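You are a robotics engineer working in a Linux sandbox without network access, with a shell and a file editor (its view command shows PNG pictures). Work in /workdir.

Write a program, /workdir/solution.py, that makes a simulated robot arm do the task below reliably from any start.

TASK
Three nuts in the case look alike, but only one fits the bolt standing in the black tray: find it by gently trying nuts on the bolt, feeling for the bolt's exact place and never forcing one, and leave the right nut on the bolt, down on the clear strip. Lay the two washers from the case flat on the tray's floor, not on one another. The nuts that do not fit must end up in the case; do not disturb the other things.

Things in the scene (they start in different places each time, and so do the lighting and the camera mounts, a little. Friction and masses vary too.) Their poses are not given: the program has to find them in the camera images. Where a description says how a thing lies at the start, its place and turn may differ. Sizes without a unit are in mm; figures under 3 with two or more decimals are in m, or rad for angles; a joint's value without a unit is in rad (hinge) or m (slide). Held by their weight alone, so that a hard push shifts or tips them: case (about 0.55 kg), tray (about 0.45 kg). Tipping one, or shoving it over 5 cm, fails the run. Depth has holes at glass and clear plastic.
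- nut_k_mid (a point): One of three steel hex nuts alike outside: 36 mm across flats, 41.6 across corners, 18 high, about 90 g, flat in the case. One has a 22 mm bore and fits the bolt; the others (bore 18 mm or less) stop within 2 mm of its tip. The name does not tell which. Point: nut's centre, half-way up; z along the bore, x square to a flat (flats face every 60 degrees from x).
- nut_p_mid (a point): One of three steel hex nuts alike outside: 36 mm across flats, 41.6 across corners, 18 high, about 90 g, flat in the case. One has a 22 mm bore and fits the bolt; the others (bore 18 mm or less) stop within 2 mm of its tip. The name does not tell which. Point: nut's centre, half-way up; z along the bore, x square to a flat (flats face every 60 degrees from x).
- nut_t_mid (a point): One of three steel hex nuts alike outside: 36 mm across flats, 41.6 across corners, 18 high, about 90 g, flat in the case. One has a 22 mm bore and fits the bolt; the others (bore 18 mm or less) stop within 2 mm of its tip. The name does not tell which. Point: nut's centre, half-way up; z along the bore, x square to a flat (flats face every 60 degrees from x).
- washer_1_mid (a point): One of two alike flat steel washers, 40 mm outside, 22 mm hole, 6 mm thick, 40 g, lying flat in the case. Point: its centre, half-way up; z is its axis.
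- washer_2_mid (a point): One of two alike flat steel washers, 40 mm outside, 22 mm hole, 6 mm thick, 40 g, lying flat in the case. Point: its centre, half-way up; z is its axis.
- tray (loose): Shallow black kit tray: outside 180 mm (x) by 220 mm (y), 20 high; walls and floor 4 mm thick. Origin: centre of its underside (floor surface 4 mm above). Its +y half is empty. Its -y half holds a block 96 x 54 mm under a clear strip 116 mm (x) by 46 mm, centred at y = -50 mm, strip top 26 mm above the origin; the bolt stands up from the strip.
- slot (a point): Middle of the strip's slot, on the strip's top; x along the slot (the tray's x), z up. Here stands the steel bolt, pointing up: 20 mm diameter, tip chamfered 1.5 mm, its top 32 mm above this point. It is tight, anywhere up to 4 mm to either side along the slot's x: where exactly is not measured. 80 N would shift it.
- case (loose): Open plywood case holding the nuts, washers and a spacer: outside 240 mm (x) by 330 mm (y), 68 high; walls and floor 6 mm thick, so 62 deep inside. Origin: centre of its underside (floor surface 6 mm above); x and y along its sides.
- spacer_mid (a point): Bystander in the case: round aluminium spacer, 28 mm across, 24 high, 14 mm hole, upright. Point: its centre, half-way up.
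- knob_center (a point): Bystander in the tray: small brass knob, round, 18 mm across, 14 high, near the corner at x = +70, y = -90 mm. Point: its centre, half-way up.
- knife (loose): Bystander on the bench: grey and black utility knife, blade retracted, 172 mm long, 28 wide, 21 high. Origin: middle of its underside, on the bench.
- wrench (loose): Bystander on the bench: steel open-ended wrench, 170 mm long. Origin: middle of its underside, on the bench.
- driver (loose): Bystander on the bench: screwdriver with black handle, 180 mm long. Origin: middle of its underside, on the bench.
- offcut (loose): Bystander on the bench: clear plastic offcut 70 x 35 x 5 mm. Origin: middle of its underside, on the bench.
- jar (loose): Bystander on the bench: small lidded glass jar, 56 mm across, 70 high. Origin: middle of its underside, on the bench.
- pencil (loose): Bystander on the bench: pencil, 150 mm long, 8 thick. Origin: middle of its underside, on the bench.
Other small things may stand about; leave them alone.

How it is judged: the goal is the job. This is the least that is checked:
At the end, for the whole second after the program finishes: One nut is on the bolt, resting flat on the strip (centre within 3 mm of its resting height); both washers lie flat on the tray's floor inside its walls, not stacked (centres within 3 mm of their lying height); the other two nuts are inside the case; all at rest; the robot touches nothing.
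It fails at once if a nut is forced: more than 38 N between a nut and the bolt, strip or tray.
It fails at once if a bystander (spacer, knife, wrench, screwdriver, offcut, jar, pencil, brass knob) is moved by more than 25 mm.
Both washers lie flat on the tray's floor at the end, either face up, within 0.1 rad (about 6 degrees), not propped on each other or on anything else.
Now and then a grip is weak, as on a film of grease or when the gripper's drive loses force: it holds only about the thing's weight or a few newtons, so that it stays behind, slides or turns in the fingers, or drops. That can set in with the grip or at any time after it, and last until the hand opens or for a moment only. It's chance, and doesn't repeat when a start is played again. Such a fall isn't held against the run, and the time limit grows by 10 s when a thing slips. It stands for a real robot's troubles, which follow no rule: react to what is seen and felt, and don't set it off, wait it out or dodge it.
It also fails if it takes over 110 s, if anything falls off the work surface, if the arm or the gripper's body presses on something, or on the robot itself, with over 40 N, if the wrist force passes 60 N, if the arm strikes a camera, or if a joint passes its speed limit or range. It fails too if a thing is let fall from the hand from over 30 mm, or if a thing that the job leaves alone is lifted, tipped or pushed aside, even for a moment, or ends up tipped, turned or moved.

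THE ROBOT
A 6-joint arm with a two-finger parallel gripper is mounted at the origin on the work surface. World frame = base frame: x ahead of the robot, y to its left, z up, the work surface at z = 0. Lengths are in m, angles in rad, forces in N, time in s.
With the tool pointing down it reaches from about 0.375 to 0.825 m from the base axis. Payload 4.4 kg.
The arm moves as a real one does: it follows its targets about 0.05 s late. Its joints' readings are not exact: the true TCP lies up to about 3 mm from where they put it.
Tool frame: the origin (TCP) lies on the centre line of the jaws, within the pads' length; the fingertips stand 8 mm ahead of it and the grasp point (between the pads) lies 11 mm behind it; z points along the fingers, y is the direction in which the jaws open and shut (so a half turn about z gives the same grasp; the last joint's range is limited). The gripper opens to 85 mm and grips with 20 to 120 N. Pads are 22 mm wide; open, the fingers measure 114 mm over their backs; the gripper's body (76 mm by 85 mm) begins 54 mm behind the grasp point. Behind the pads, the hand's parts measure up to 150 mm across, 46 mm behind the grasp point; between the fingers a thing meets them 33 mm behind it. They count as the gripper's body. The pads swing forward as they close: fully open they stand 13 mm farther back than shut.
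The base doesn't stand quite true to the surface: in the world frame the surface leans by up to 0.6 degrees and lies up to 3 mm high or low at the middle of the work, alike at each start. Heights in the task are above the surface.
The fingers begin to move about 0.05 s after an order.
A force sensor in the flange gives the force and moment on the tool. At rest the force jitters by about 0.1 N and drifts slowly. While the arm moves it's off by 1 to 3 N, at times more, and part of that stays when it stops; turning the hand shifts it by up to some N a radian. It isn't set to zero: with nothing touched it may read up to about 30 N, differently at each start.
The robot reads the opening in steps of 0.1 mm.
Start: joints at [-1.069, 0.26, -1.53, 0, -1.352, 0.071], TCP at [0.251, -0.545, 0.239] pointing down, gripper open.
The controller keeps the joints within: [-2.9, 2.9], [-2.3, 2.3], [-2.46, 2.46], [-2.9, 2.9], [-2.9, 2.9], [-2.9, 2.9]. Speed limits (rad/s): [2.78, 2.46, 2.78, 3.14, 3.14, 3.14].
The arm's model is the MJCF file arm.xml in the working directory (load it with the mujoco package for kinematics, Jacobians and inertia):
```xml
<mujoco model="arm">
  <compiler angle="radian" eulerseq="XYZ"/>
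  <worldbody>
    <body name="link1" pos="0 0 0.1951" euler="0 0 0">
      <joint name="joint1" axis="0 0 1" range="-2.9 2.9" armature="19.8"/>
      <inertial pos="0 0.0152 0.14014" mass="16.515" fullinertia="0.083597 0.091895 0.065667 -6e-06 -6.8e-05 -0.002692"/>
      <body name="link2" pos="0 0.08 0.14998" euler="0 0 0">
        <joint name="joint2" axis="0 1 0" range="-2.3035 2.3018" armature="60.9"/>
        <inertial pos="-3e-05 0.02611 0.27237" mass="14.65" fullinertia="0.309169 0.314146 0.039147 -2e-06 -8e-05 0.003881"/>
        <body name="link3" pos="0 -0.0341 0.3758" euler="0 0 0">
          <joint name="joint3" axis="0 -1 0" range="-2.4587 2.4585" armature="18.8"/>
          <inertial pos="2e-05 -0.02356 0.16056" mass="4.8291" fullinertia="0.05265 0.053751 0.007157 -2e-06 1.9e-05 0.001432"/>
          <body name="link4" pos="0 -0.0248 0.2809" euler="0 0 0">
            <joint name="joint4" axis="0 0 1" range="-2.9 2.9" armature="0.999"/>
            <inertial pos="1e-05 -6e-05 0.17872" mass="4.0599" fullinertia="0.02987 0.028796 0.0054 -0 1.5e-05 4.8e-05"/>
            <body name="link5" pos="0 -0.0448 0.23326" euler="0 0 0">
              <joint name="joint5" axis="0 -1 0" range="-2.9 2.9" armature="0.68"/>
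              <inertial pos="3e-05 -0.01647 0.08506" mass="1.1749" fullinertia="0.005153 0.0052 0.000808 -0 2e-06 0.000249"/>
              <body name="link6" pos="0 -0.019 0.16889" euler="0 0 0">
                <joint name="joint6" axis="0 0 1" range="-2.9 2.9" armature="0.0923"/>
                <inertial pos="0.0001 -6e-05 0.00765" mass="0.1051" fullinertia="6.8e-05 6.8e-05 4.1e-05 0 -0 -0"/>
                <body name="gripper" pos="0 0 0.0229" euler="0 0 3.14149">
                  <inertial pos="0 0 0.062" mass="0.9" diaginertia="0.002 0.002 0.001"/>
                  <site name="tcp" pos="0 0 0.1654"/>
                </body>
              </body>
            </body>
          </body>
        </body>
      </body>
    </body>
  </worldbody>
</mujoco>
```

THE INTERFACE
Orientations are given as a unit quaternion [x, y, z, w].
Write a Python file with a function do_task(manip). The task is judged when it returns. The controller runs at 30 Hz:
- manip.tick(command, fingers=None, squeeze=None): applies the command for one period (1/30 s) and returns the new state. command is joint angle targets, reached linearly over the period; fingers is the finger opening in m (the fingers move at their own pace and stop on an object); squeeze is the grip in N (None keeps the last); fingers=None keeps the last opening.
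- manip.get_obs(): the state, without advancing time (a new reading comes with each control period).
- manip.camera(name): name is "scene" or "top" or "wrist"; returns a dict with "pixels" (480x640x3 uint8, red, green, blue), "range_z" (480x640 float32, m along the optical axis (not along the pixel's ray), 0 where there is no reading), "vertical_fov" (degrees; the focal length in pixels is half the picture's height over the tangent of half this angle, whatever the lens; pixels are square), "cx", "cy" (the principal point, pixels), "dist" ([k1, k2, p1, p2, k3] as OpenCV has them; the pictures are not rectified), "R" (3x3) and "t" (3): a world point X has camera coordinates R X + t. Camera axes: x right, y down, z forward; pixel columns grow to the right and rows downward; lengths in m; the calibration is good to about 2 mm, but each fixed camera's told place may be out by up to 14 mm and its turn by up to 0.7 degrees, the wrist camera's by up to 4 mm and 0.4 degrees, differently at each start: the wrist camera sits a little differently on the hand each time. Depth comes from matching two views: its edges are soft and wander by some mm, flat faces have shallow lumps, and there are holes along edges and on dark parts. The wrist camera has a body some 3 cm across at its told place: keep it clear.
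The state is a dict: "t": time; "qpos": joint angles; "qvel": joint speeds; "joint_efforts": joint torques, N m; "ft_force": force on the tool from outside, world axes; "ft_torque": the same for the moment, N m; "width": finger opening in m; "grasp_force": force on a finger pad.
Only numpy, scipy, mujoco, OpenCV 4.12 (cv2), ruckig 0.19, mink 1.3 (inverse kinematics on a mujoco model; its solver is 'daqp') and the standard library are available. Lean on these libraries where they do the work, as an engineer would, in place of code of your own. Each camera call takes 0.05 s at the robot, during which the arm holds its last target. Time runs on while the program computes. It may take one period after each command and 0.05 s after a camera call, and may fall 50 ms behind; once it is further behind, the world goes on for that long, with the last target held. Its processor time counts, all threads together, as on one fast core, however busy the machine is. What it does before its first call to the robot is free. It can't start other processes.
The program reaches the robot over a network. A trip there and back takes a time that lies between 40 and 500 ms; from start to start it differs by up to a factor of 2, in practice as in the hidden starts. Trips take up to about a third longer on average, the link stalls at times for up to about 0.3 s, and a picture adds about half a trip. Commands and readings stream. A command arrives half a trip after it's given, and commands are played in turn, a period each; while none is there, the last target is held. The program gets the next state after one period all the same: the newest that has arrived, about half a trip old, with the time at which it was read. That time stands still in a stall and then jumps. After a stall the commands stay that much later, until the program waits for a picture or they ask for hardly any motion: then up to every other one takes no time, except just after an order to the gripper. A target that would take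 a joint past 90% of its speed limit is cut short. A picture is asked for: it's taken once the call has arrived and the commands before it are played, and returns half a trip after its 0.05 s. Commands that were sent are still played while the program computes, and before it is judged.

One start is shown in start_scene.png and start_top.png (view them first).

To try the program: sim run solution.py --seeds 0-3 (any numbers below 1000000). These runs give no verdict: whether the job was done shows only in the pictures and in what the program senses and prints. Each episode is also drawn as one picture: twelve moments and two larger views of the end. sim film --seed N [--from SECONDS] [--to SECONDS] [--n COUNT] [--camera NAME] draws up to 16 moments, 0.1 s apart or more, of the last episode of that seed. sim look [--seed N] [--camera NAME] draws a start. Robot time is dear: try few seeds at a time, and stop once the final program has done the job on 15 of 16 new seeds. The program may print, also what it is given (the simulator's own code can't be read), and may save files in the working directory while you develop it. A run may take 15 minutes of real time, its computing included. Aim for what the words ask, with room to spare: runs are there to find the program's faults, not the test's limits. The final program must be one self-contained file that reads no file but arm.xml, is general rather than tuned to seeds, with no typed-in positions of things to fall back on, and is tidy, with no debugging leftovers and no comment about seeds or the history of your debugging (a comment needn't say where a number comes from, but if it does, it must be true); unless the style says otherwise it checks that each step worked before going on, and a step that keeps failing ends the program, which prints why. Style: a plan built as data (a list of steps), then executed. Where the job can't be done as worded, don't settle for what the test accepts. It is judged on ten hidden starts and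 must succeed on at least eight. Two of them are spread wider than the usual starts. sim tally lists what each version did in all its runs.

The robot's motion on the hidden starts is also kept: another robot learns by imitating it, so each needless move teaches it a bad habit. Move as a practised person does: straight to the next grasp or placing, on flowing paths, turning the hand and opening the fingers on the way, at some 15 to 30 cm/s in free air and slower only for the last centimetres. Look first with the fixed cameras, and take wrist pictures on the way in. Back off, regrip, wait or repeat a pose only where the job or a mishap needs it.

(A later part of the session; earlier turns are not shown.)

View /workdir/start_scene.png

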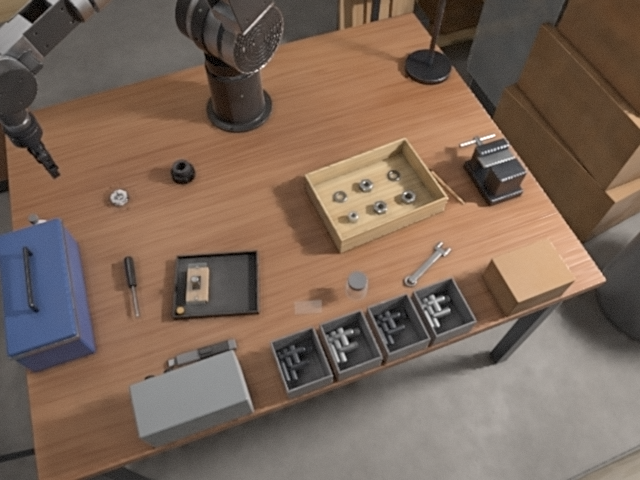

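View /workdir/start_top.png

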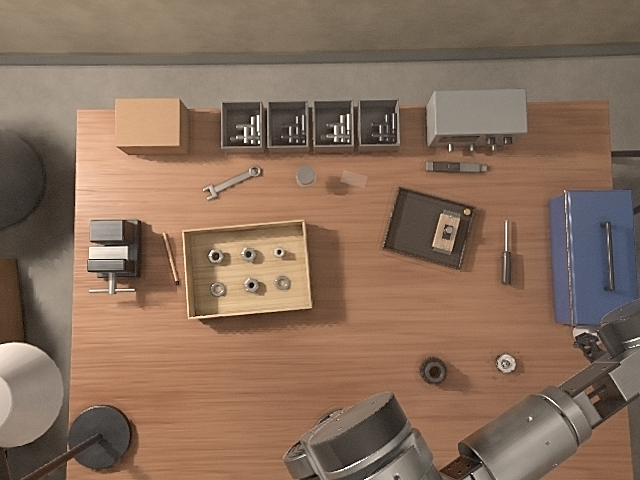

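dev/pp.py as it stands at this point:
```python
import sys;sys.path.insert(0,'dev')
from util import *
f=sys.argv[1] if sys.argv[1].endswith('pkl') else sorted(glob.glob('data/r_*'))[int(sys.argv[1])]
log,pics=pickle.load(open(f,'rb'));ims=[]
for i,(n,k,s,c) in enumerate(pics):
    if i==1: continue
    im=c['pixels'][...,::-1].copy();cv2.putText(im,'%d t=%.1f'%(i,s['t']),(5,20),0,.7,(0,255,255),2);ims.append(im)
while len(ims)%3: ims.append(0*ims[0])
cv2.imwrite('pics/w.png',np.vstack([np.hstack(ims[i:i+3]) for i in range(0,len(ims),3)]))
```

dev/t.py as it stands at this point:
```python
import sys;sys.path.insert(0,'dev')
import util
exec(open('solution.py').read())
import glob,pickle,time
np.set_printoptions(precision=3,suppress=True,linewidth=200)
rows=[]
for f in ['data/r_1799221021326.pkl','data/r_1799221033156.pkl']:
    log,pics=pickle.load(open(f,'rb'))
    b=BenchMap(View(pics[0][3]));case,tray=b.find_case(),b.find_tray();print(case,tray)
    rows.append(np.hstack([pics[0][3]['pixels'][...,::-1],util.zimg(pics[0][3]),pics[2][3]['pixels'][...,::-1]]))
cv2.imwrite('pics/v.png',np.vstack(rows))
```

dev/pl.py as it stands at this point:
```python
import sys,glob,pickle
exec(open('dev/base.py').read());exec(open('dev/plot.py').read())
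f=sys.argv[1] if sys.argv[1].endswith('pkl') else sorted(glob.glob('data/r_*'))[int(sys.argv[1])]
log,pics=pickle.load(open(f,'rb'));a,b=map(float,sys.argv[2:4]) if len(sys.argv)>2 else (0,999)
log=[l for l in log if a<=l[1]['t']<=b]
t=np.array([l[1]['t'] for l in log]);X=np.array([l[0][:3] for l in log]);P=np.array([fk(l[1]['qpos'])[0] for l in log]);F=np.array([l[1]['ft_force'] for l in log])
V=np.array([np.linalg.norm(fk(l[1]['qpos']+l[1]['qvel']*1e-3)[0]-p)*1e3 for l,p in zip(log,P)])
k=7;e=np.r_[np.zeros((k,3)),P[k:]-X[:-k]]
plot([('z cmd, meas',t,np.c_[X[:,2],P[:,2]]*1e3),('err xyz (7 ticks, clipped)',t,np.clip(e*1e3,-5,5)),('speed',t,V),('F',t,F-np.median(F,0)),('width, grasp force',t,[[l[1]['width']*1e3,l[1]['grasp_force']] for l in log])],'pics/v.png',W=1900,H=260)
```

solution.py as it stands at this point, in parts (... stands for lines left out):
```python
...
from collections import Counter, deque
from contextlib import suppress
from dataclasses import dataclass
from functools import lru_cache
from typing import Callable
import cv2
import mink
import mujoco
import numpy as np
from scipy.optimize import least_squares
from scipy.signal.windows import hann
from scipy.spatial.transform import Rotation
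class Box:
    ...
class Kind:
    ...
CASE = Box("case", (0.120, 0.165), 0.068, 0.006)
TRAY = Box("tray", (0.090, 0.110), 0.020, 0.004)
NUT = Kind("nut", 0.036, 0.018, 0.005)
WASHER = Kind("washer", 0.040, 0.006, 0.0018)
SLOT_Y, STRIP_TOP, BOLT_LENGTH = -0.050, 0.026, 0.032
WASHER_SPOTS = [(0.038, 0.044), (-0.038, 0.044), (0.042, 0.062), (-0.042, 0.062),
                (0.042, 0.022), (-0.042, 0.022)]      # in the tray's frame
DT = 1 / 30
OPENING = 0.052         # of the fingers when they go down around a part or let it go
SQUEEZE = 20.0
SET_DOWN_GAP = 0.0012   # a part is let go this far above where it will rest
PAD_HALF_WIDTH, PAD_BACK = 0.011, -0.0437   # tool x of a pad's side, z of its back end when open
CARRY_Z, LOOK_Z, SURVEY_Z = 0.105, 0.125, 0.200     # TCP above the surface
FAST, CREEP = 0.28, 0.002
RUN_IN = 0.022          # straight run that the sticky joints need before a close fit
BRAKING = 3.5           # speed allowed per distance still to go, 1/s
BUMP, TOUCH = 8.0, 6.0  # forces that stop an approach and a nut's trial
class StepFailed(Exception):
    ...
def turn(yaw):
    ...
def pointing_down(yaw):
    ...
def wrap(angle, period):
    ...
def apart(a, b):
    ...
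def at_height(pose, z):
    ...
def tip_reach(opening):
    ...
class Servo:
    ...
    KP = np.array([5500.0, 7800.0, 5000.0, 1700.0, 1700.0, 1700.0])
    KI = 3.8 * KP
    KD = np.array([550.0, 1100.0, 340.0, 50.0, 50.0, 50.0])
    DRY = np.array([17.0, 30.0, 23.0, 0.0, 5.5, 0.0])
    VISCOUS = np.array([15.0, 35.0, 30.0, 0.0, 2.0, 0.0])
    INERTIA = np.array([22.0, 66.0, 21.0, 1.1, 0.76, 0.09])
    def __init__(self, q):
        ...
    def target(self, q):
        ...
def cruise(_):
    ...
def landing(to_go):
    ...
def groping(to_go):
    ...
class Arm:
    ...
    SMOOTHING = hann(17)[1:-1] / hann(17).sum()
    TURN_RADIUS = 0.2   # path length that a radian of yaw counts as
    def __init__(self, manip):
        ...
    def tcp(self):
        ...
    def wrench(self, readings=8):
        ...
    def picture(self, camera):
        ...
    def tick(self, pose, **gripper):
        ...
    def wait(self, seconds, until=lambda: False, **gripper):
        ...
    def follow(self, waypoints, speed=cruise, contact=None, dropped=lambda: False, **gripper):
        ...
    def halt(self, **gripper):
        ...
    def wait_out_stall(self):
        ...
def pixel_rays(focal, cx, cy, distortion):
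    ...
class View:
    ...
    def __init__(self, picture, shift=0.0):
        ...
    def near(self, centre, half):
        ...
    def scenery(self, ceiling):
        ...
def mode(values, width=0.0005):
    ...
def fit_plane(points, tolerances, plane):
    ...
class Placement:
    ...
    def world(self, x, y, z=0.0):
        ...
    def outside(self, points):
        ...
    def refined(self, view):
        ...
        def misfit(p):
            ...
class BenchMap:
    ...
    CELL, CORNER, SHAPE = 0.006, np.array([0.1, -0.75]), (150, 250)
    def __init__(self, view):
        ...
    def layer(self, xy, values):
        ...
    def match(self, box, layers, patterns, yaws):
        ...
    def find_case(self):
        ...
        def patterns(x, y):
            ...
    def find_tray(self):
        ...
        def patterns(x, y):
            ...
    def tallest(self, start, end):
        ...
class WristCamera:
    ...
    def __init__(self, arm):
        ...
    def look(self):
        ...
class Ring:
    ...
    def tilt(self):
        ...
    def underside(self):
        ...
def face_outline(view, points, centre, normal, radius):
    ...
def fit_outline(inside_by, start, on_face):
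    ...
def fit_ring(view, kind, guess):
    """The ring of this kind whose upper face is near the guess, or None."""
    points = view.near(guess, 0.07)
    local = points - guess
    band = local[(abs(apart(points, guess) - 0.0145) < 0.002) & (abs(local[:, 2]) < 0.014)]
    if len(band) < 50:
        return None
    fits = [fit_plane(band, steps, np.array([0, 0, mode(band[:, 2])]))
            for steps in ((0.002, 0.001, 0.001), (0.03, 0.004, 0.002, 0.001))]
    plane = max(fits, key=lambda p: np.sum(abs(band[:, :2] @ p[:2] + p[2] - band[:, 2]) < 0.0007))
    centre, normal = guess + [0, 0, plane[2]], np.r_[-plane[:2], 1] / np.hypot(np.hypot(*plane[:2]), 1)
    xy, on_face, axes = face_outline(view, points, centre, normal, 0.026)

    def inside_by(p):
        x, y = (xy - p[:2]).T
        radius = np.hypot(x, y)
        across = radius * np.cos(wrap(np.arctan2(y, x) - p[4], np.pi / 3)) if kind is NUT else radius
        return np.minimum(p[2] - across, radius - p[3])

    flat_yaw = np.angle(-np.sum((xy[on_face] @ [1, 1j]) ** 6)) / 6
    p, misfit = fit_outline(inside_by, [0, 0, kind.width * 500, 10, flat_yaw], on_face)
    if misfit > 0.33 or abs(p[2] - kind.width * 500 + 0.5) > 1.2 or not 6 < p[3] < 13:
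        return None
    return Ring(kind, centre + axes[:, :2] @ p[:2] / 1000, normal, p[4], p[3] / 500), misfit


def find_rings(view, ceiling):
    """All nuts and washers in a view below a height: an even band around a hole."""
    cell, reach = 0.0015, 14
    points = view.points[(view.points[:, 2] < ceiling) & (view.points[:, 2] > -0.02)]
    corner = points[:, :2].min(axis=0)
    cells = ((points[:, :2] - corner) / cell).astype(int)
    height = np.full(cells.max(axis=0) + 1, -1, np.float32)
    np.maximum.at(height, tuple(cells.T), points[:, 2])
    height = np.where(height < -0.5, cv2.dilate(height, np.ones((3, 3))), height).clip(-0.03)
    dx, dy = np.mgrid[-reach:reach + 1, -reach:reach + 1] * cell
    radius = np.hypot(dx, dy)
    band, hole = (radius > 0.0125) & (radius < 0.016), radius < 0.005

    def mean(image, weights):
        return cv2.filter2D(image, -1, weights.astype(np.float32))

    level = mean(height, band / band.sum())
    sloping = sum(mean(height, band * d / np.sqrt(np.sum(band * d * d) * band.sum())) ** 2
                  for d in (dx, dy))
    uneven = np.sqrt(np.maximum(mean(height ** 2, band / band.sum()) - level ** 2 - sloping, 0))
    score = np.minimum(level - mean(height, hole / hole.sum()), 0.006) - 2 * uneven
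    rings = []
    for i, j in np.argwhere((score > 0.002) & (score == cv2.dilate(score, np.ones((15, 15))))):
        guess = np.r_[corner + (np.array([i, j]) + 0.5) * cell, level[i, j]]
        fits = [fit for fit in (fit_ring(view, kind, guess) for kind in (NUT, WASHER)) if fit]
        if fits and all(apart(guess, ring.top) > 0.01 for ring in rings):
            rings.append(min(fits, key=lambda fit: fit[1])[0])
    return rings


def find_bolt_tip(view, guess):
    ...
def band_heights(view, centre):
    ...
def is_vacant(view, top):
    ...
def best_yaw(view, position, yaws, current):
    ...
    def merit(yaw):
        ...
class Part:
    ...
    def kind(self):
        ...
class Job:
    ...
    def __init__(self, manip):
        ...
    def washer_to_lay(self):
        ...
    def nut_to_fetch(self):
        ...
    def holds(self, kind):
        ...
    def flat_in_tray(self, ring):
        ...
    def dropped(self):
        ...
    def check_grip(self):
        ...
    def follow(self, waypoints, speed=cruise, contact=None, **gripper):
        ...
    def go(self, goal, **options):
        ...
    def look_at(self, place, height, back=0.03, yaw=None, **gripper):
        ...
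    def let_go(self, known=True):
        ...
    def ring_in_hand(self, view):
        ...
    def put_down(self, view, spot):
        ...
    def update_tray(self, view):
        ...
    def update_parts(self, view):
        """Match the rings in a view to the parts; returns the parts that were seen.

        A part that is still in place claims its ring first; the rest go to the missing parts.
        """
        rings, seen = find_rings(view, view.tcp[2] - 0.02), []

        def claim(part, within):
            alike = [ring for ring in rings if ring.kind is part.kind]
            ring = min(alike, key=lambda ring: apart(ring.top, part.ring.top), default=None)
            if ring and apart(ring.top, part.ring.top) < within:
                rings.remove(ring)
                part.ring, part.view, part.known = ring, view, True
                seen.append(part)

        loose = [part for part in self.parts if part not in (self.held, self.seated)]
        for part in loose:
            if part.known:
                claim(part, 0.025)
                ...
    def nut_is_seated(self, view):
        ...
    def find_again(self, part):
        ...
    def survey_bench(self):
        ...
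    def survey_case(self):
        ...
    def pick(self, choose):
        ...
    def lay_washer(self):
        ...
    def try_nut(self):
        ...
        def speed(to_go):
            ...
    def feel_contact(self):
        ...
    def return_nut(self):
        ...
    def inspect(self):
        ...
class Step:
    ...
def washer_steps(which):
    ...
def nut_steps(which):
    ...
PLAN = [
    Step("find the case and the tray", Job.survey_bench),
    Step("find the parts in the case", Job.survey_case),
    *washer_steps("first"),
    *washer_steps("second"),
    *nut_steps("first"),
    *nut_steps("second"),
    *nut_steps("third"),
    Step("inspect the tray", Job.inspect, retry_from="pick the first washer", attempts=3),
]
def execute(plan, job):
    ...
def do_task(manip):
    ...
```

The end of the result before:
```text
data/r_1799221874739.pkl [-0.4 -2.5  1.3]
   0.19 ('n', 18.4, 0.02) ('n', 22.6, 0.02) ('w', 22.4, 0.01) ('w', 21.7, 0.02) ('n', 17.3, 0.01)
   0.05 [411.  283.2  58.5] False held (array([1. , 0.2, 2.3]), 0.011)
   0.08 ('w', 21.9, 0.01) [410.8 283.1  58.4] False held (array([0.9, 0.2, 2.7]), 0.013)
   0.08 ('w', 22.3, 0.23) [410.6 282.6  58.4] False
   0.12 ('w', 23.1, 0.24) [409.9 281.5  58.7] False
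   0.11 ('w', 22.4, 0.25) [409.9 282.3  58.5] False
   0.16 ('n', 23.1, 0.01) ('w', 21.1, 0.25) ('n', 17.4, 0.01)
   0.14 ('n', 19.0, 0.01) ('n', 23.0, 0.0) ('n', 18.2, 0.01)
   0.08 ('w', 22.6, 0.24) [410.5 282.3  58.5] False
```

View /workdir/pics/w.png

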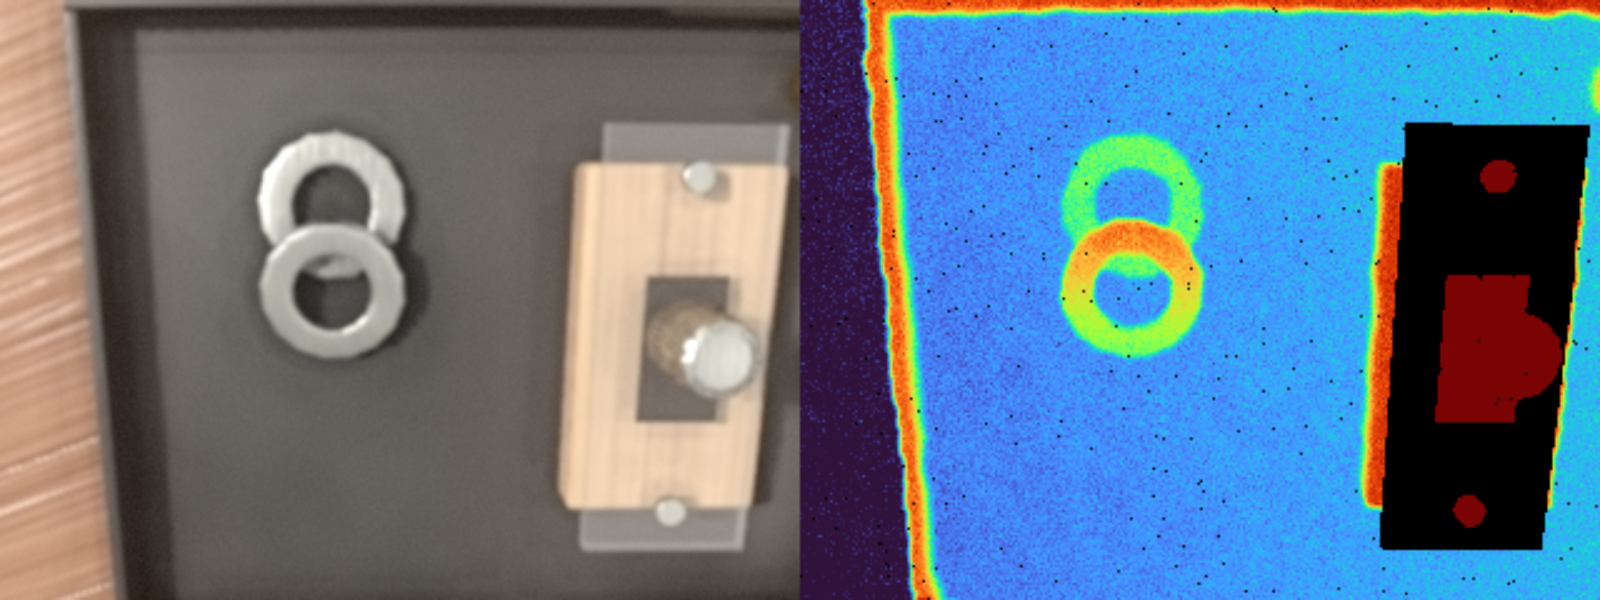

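```bash
cd /workdir; python - <<'E'
s=open('solution.py').read()
def rep(a,b):
    global s
    assert s.count(a)==1,a
    s=s.replace(a,b)
rep('''        def claim(part, within):
            alike = [ring for ring in rings if ring.kind is part.kind]
            ring = min(alike, key=lambda ring: apart(ring.top, part.ring.top), default=None)
            if ring and apart(ring.top, part.ring.top) < within:
''','''        def claim(part, within):
            alike = [ring for ring in rings
                     if ring.kind is part.kind and np.all(abs(ring.top - part.ring.top) < within)]
            ring = min(alike, key=lambda ring: apart(ring.top, part.ring.top), default=None)
            if ring:
''')
rep("claim(part, 0.025)","claim(part, [0.01, 0.01, 0.003])")
open('solution.py','w').write(s)
E
cat >> dev/fc.py <<'E'
import dataclasses
PLAN=[dataclasses.replace(s,action=tn) if s.action is _tn else s for s in PLAN]
E
(cat solution.py dev/rec.py dev/feel.py dev/fc.py; echo "WS=[((.087,.045),.022),None,((-.135,.03),.003)];NS=[((-.036,-.05),.032)]") > dev/C.py
(cat solution.py dev/rec.py dev/feel.py dev/fc.py; echo "WS=[None,((.016,.044),.012)];NS=[((-.084,.085),.022)]") > dev/D.py
(sim run dev/C.py --seeds 7; sim run dev/D.py --seeds 13) | tee dev/out2.txt | grep -v drawn;  python dev/pp.py -2; cp pics/w.png pics/w1.png; python dev/pp.py -1
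```

View /workdir/pics/w1.png

View /workdir/pics/w.png

```text
seed 7: ran (59.08 s, 1.69 s of it while the program computed)
  peaks (forces smoothed over 0.04 s; joint_speed as a share of its limit): {'wrist_N': 14.86, 'joint_speed': 0.31}
  printed:
      0.5 s  done: find the case and the tray
      3.0 s  done: find the parts in the case
      5.5 s  done: pick the first washer
       leaving washer at (0.087, 0.045)
     10.6 s  failed: lay the first washer in the tray: injected loss
     14.4 s  done: pick the first washer
     18.0 s  done: lay the first washer in the tray
     21.6 s  done: pick the second washer
       leaving washer at (-0.135, 0.03)
     26.5 s  failed: lay the second washer in the tray: injected loss
     30.1 s  done: pick the second washer
     33.6 s  done: lay the second washer in the tray
     37.7 s  done: pick the first nut
       leaving nut at (-0.036, -0.05)
     41.6 s  failed: try the first nut on the bolt: injected loss
     45.1 s  done: pick the first nut
     51.8 s  done: try the first nut on the bolt
     53.1 s  failed: inspect the tray: a washer is not lying flat in the tray
     54.2 s  done: pick the first washer
     55.4 s  failed: inspect the tray: a washer is not lying flat in the tray
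     56.5 s  done: pick the first washer
     57.5 s  failed: inspect the tray: a washer is not lying flat in the tray
    Giving up: could not inspect the tray: a washer is not lying flat in the tray
    data/r_1799222010484.pkl
1 run
seed 13: ran (61.62 s, 1.21 s of it while the program computed)
  peaks (forces smoothed over 0.04 s; joint_speed as a share of its limit): {'wrist_N': 53.12, 'joint_speed': 0.43}
  printed:
      0.6 s  done: find the case and the tray
      3.1 s  done: find the parts in the case
      5.7 s  done: pick the first washer
     10.7 s  done: lay the first washer in the tray
     15.2 s  done: pick the second washer
       leaving washer at (0.016, 0.044)
     20.8 s  failed: lay the second washer in the tray: injected loss
     24.7 s  done: pick the second washer
     28.0 s  done: lay the second washer in the tray
     32.1 s  done: pick the first nut
       leaving nut at (-0.084, 0.085)
     36.4 s  failed: try the first nut on the bolt: injected loss
     41.5 s  done: pick the first nut
     47.0 s  failed: try the first nut on the bolt: the nut had turned in the fingers
     50.8 s  done: pick the first nut
     58.8 s  done: try the first nut on the bolt
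     60.1 s  done: inspect the tray
    The job is done.
    data/r_1799222131788.pkl
1 run
```

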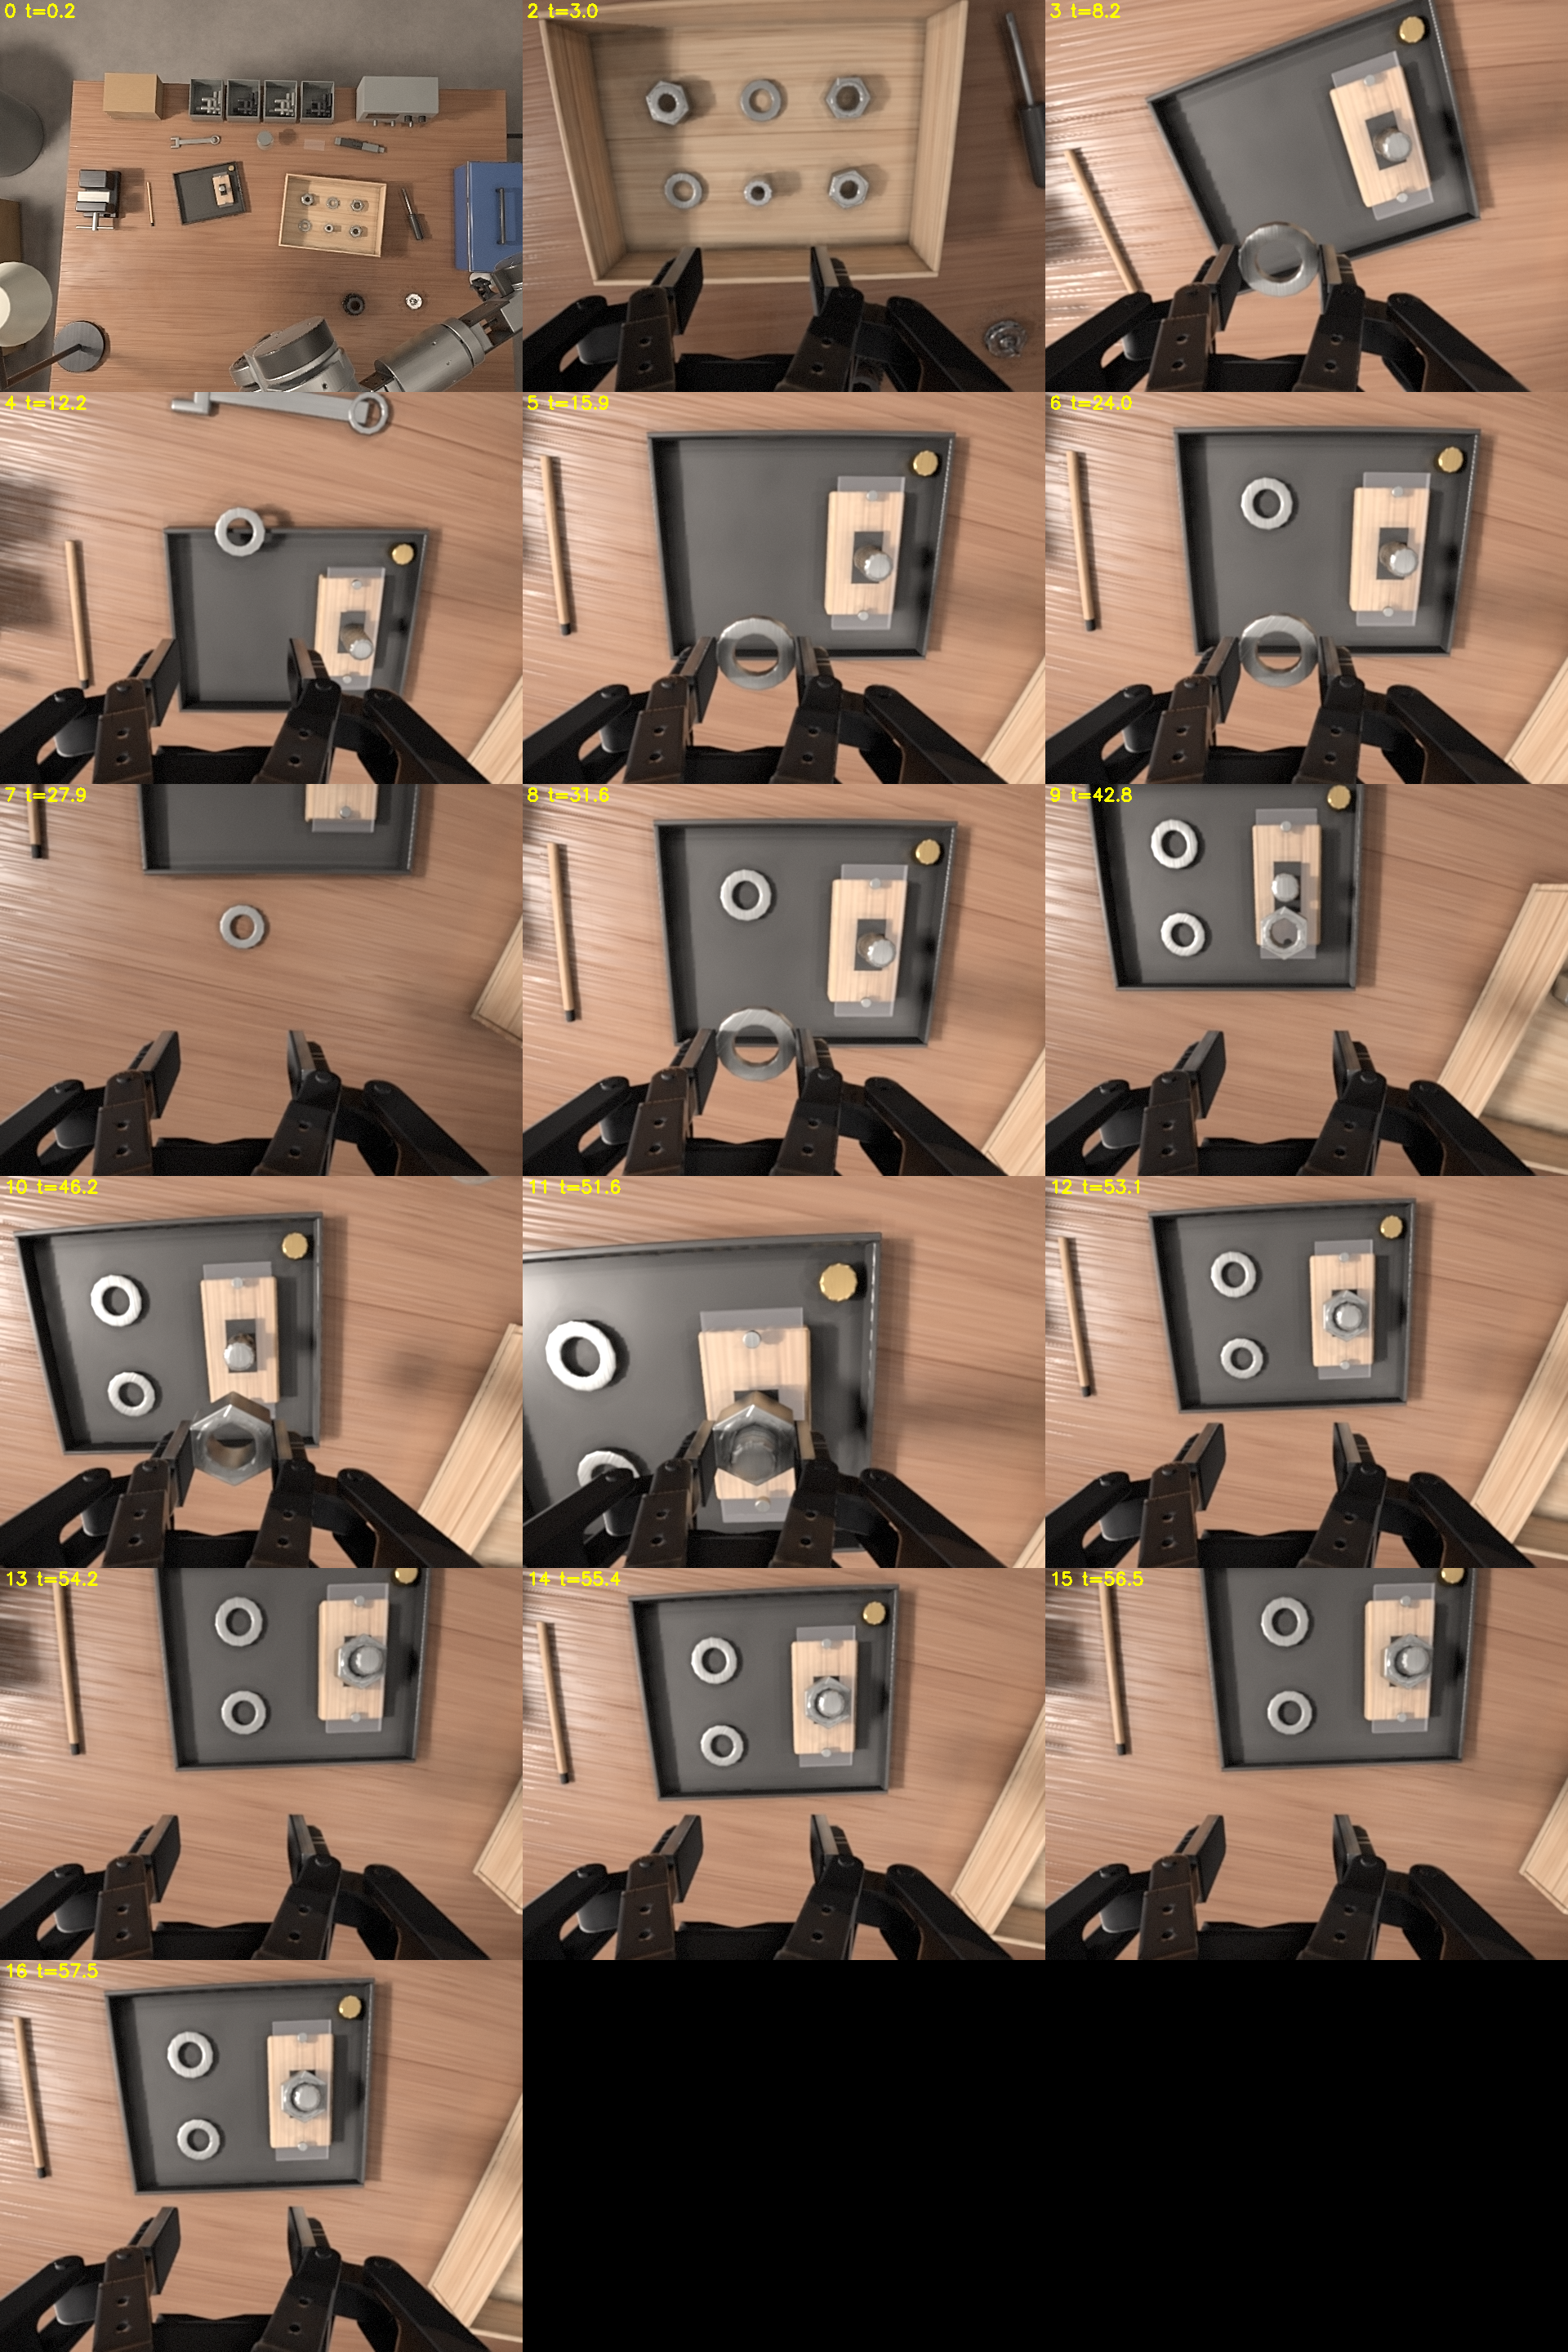

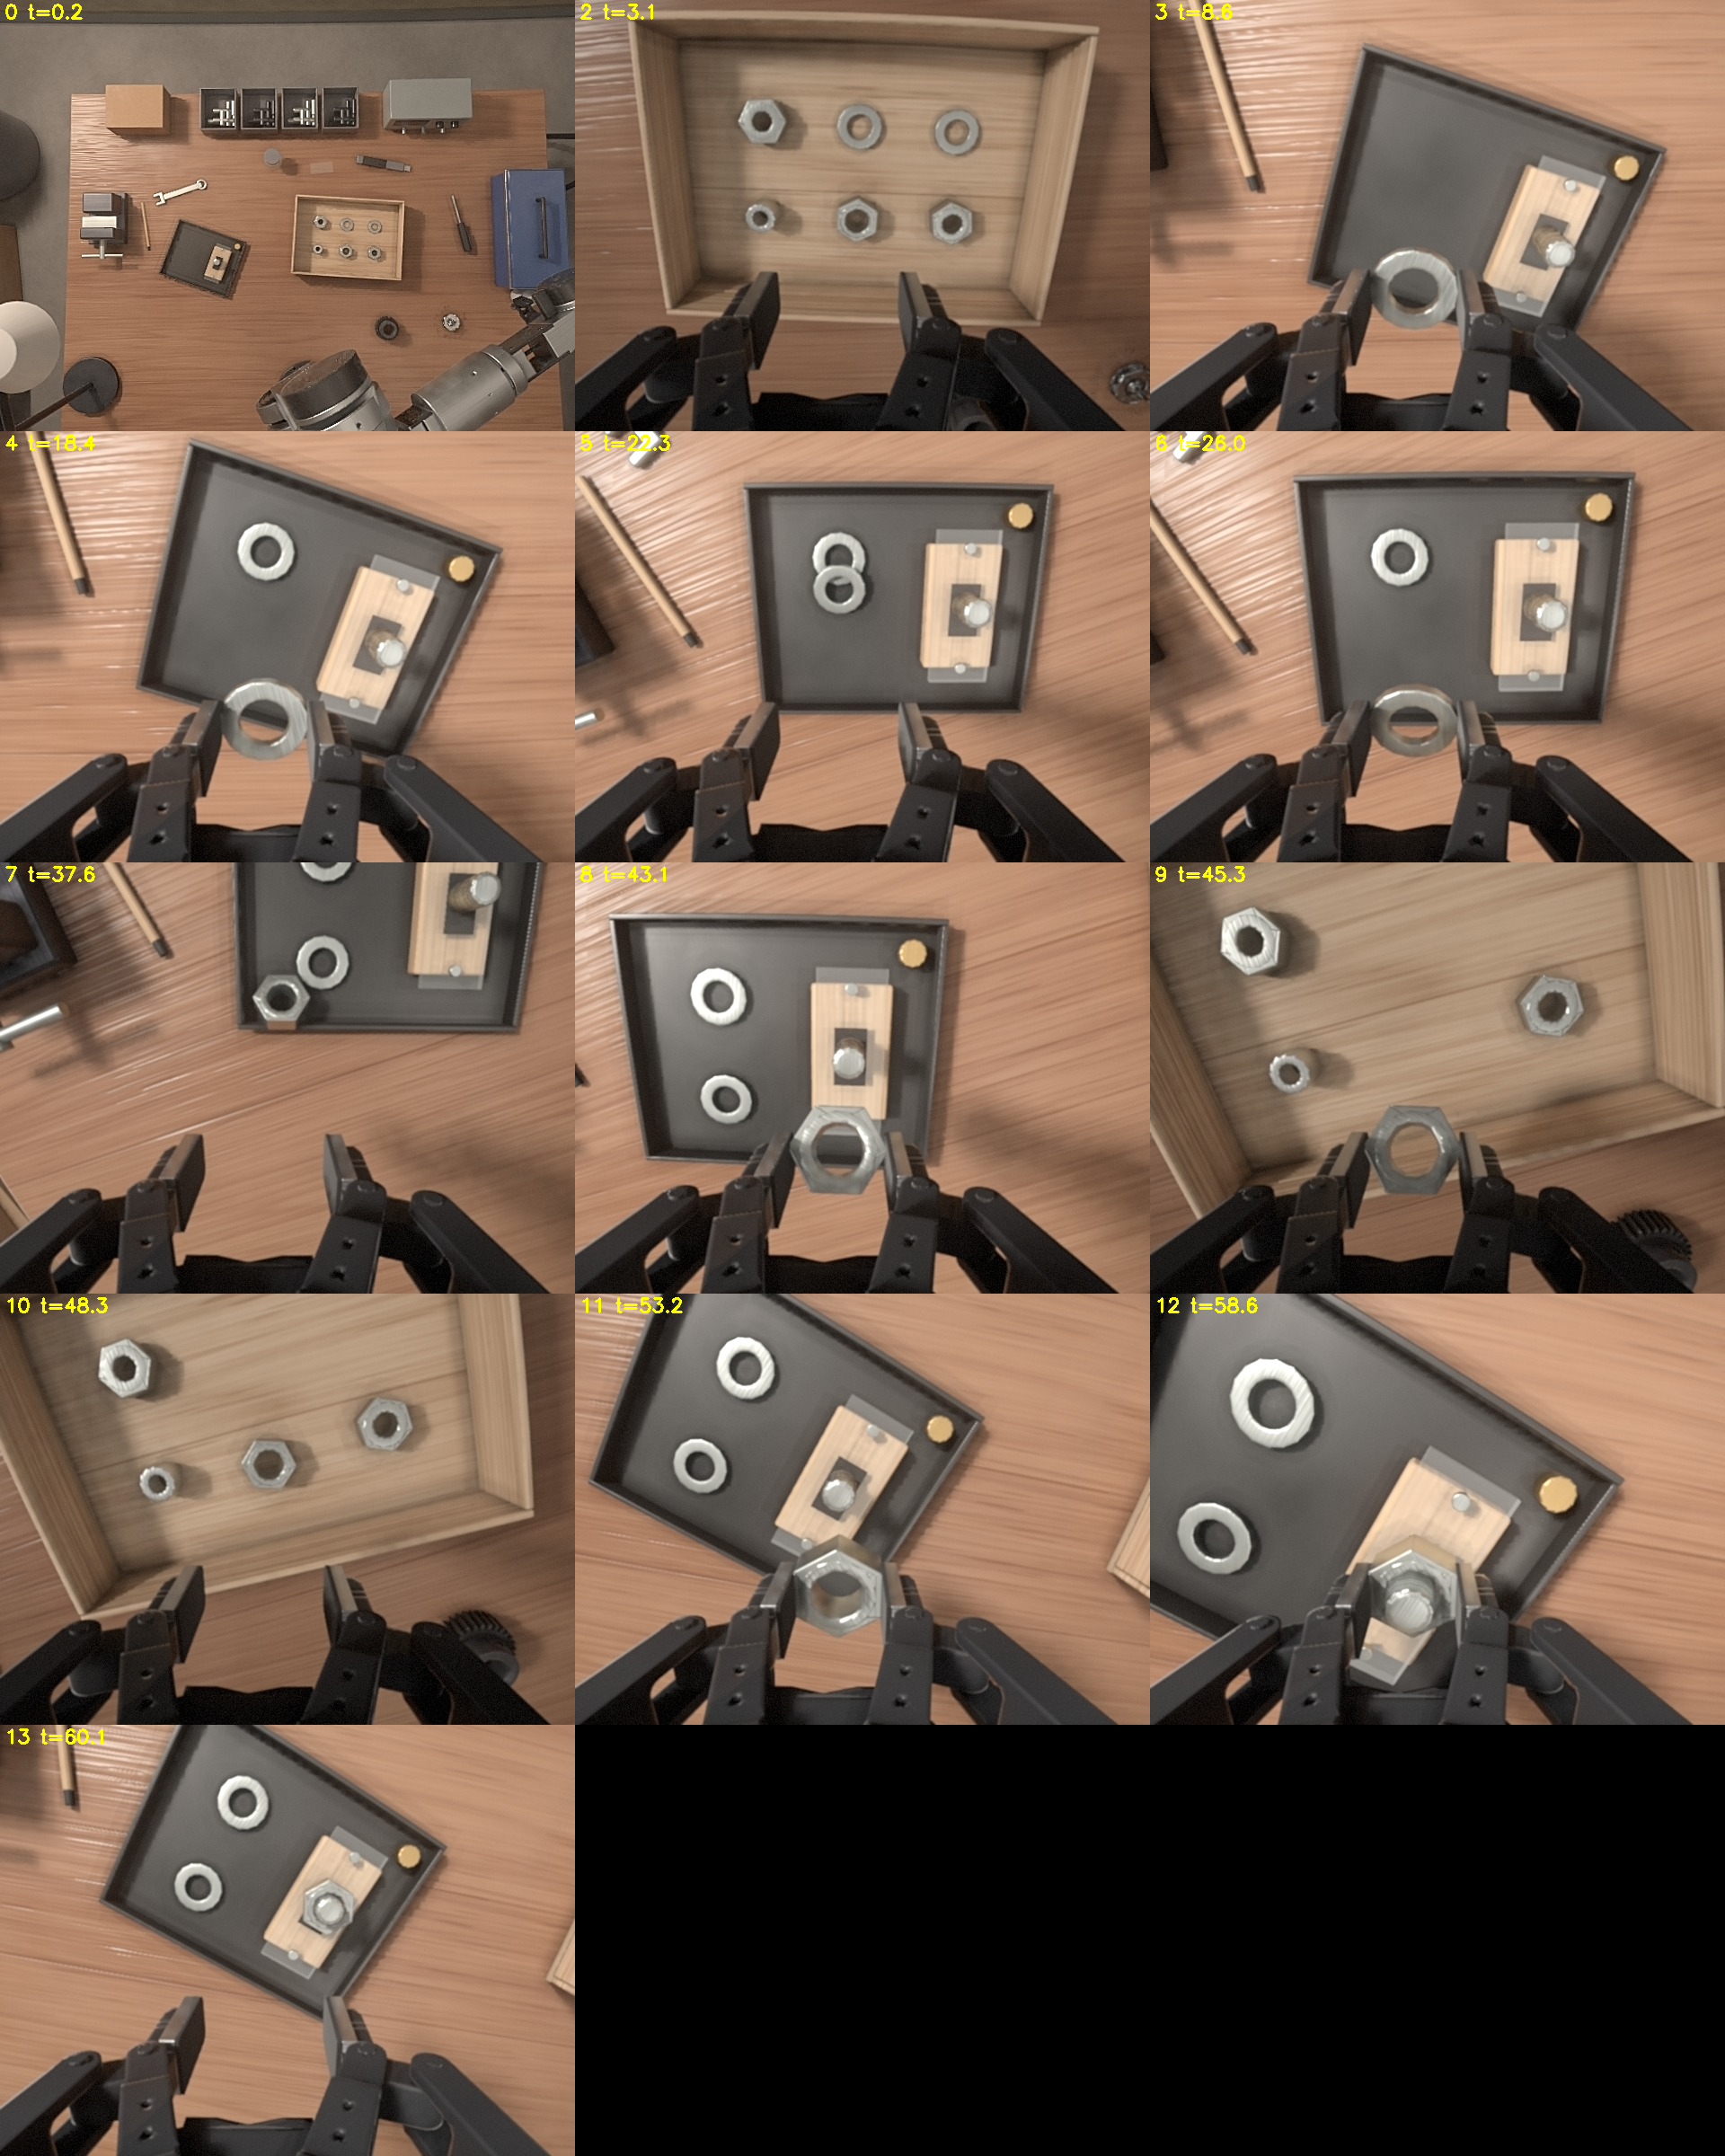

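```bash
cd /workdir; cat > dev/t.py <<'E'
s=open('solution.py').read()
s=s.replace("    if misfit > 0.33 or abs(p[2] - kind","    print('      ',kind.name,guess*1e3,p,round(misfit,3))\n    if misfit > 0.33 or abs(p[2] - kind")
s=s.replace("        guess = np.r_[corner +","        print('    cand',score[i,j]*1e3,uneven[i,j]*1e3)\n        guess = np.r_[corner +")
exec(s)
import pickle
np.set_printoptions(precision=2,suppress=True,linewidth=200)
class Fake:
    def get_obs(s): return s.st
    def camera(s,n): return s.pic
log,pics=pickle.load(open('data/r_1799222010484.pkl','rb'));m=Fake();m.st=pics[1][2];j=Job(m);m.pic=pics[1][3];j.wrist=WristCamera(j.arm)
b=BenchMap(View(pics[0][3]));j.tray=b.find_tray()
for i in (11,12,13,14):
    m.pic=pics[i][3];v=j.wrist.look();j.update_tray(v);print(i,j.tray.origin*1e3)
    for r in find_rings(v,v.tcp[2]-.02): print('  ->',r.kind.name,r.top*1e3,r.tilt,j.flat_in_tray(r))
E
python dev/t.py; python dev/pl.py -1 36 47
```

View /workdir/pics/v.png

```text
11 [561.97 263.28  -0.11]
    cand 5.253462 0.36265063
       nut [587.34 314.55  10.44] [ 0.2  -0.95 18.63 10.84  0.23] 0.195
       washer [587.34 314.55  10.44] [ 0.18 -0.95 19.5  10.84  0.24] 0.153
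  -> washer [587.52 313.59   9.48] 0.011046887743630681 True
12 [561.33 263.01  -0.51]
    cand 4.920627 0.5396865
       nut [587.82 314.81   9.66] [-1.9  -0.14 18.55 11.31 -0.46] 0.214
       washer [587.82 314.81   9.66] [-1.98 -0.27 19.35 11.3  -0.47] 0.17
  -> washer [585.84 314.54   8.87] 0.015154030528283655 True
13 [562.1  263.25  -0.78]
    cand 4.897398 0.51904666
       nut [512.03 296.    10.06] [ 0.28  1.19 18.41 11.18 -0.39] 0.194
       washer [512.03 296.    10.06] [ 0.35  1.23 19.25 11.19 -0.44] 0.15
    cand 4.6611495 0.55658406
       nut [585.53 315.5    9.49] [ 0.61 -0.7  18.18 11.19  0.08] 0.187
       washer [585.53 315.5    9.49] [ 0.65 -0.64 19.03 11.19  0.12] 0.147
  -> washer [512.38 297.24   9.31] 0.014243286135265746 True
  -> washer [586.18 314.86   8.6 ] 0.01289287228288758 True
14 [561.41 263.02  -0.52]
    cand 4.9637847 0.51006377
       nut [586.53 314.07   9.73] [-0.5   0.23 18.32 11.26 -0.43] 0.192
       washer [586.53 314.07   9.73] [-0.58  0.27 19.23 11.25 -0.46] 0.157
  -> washer [585.95 314.34   8.98] 0.018035589662359137 True
```

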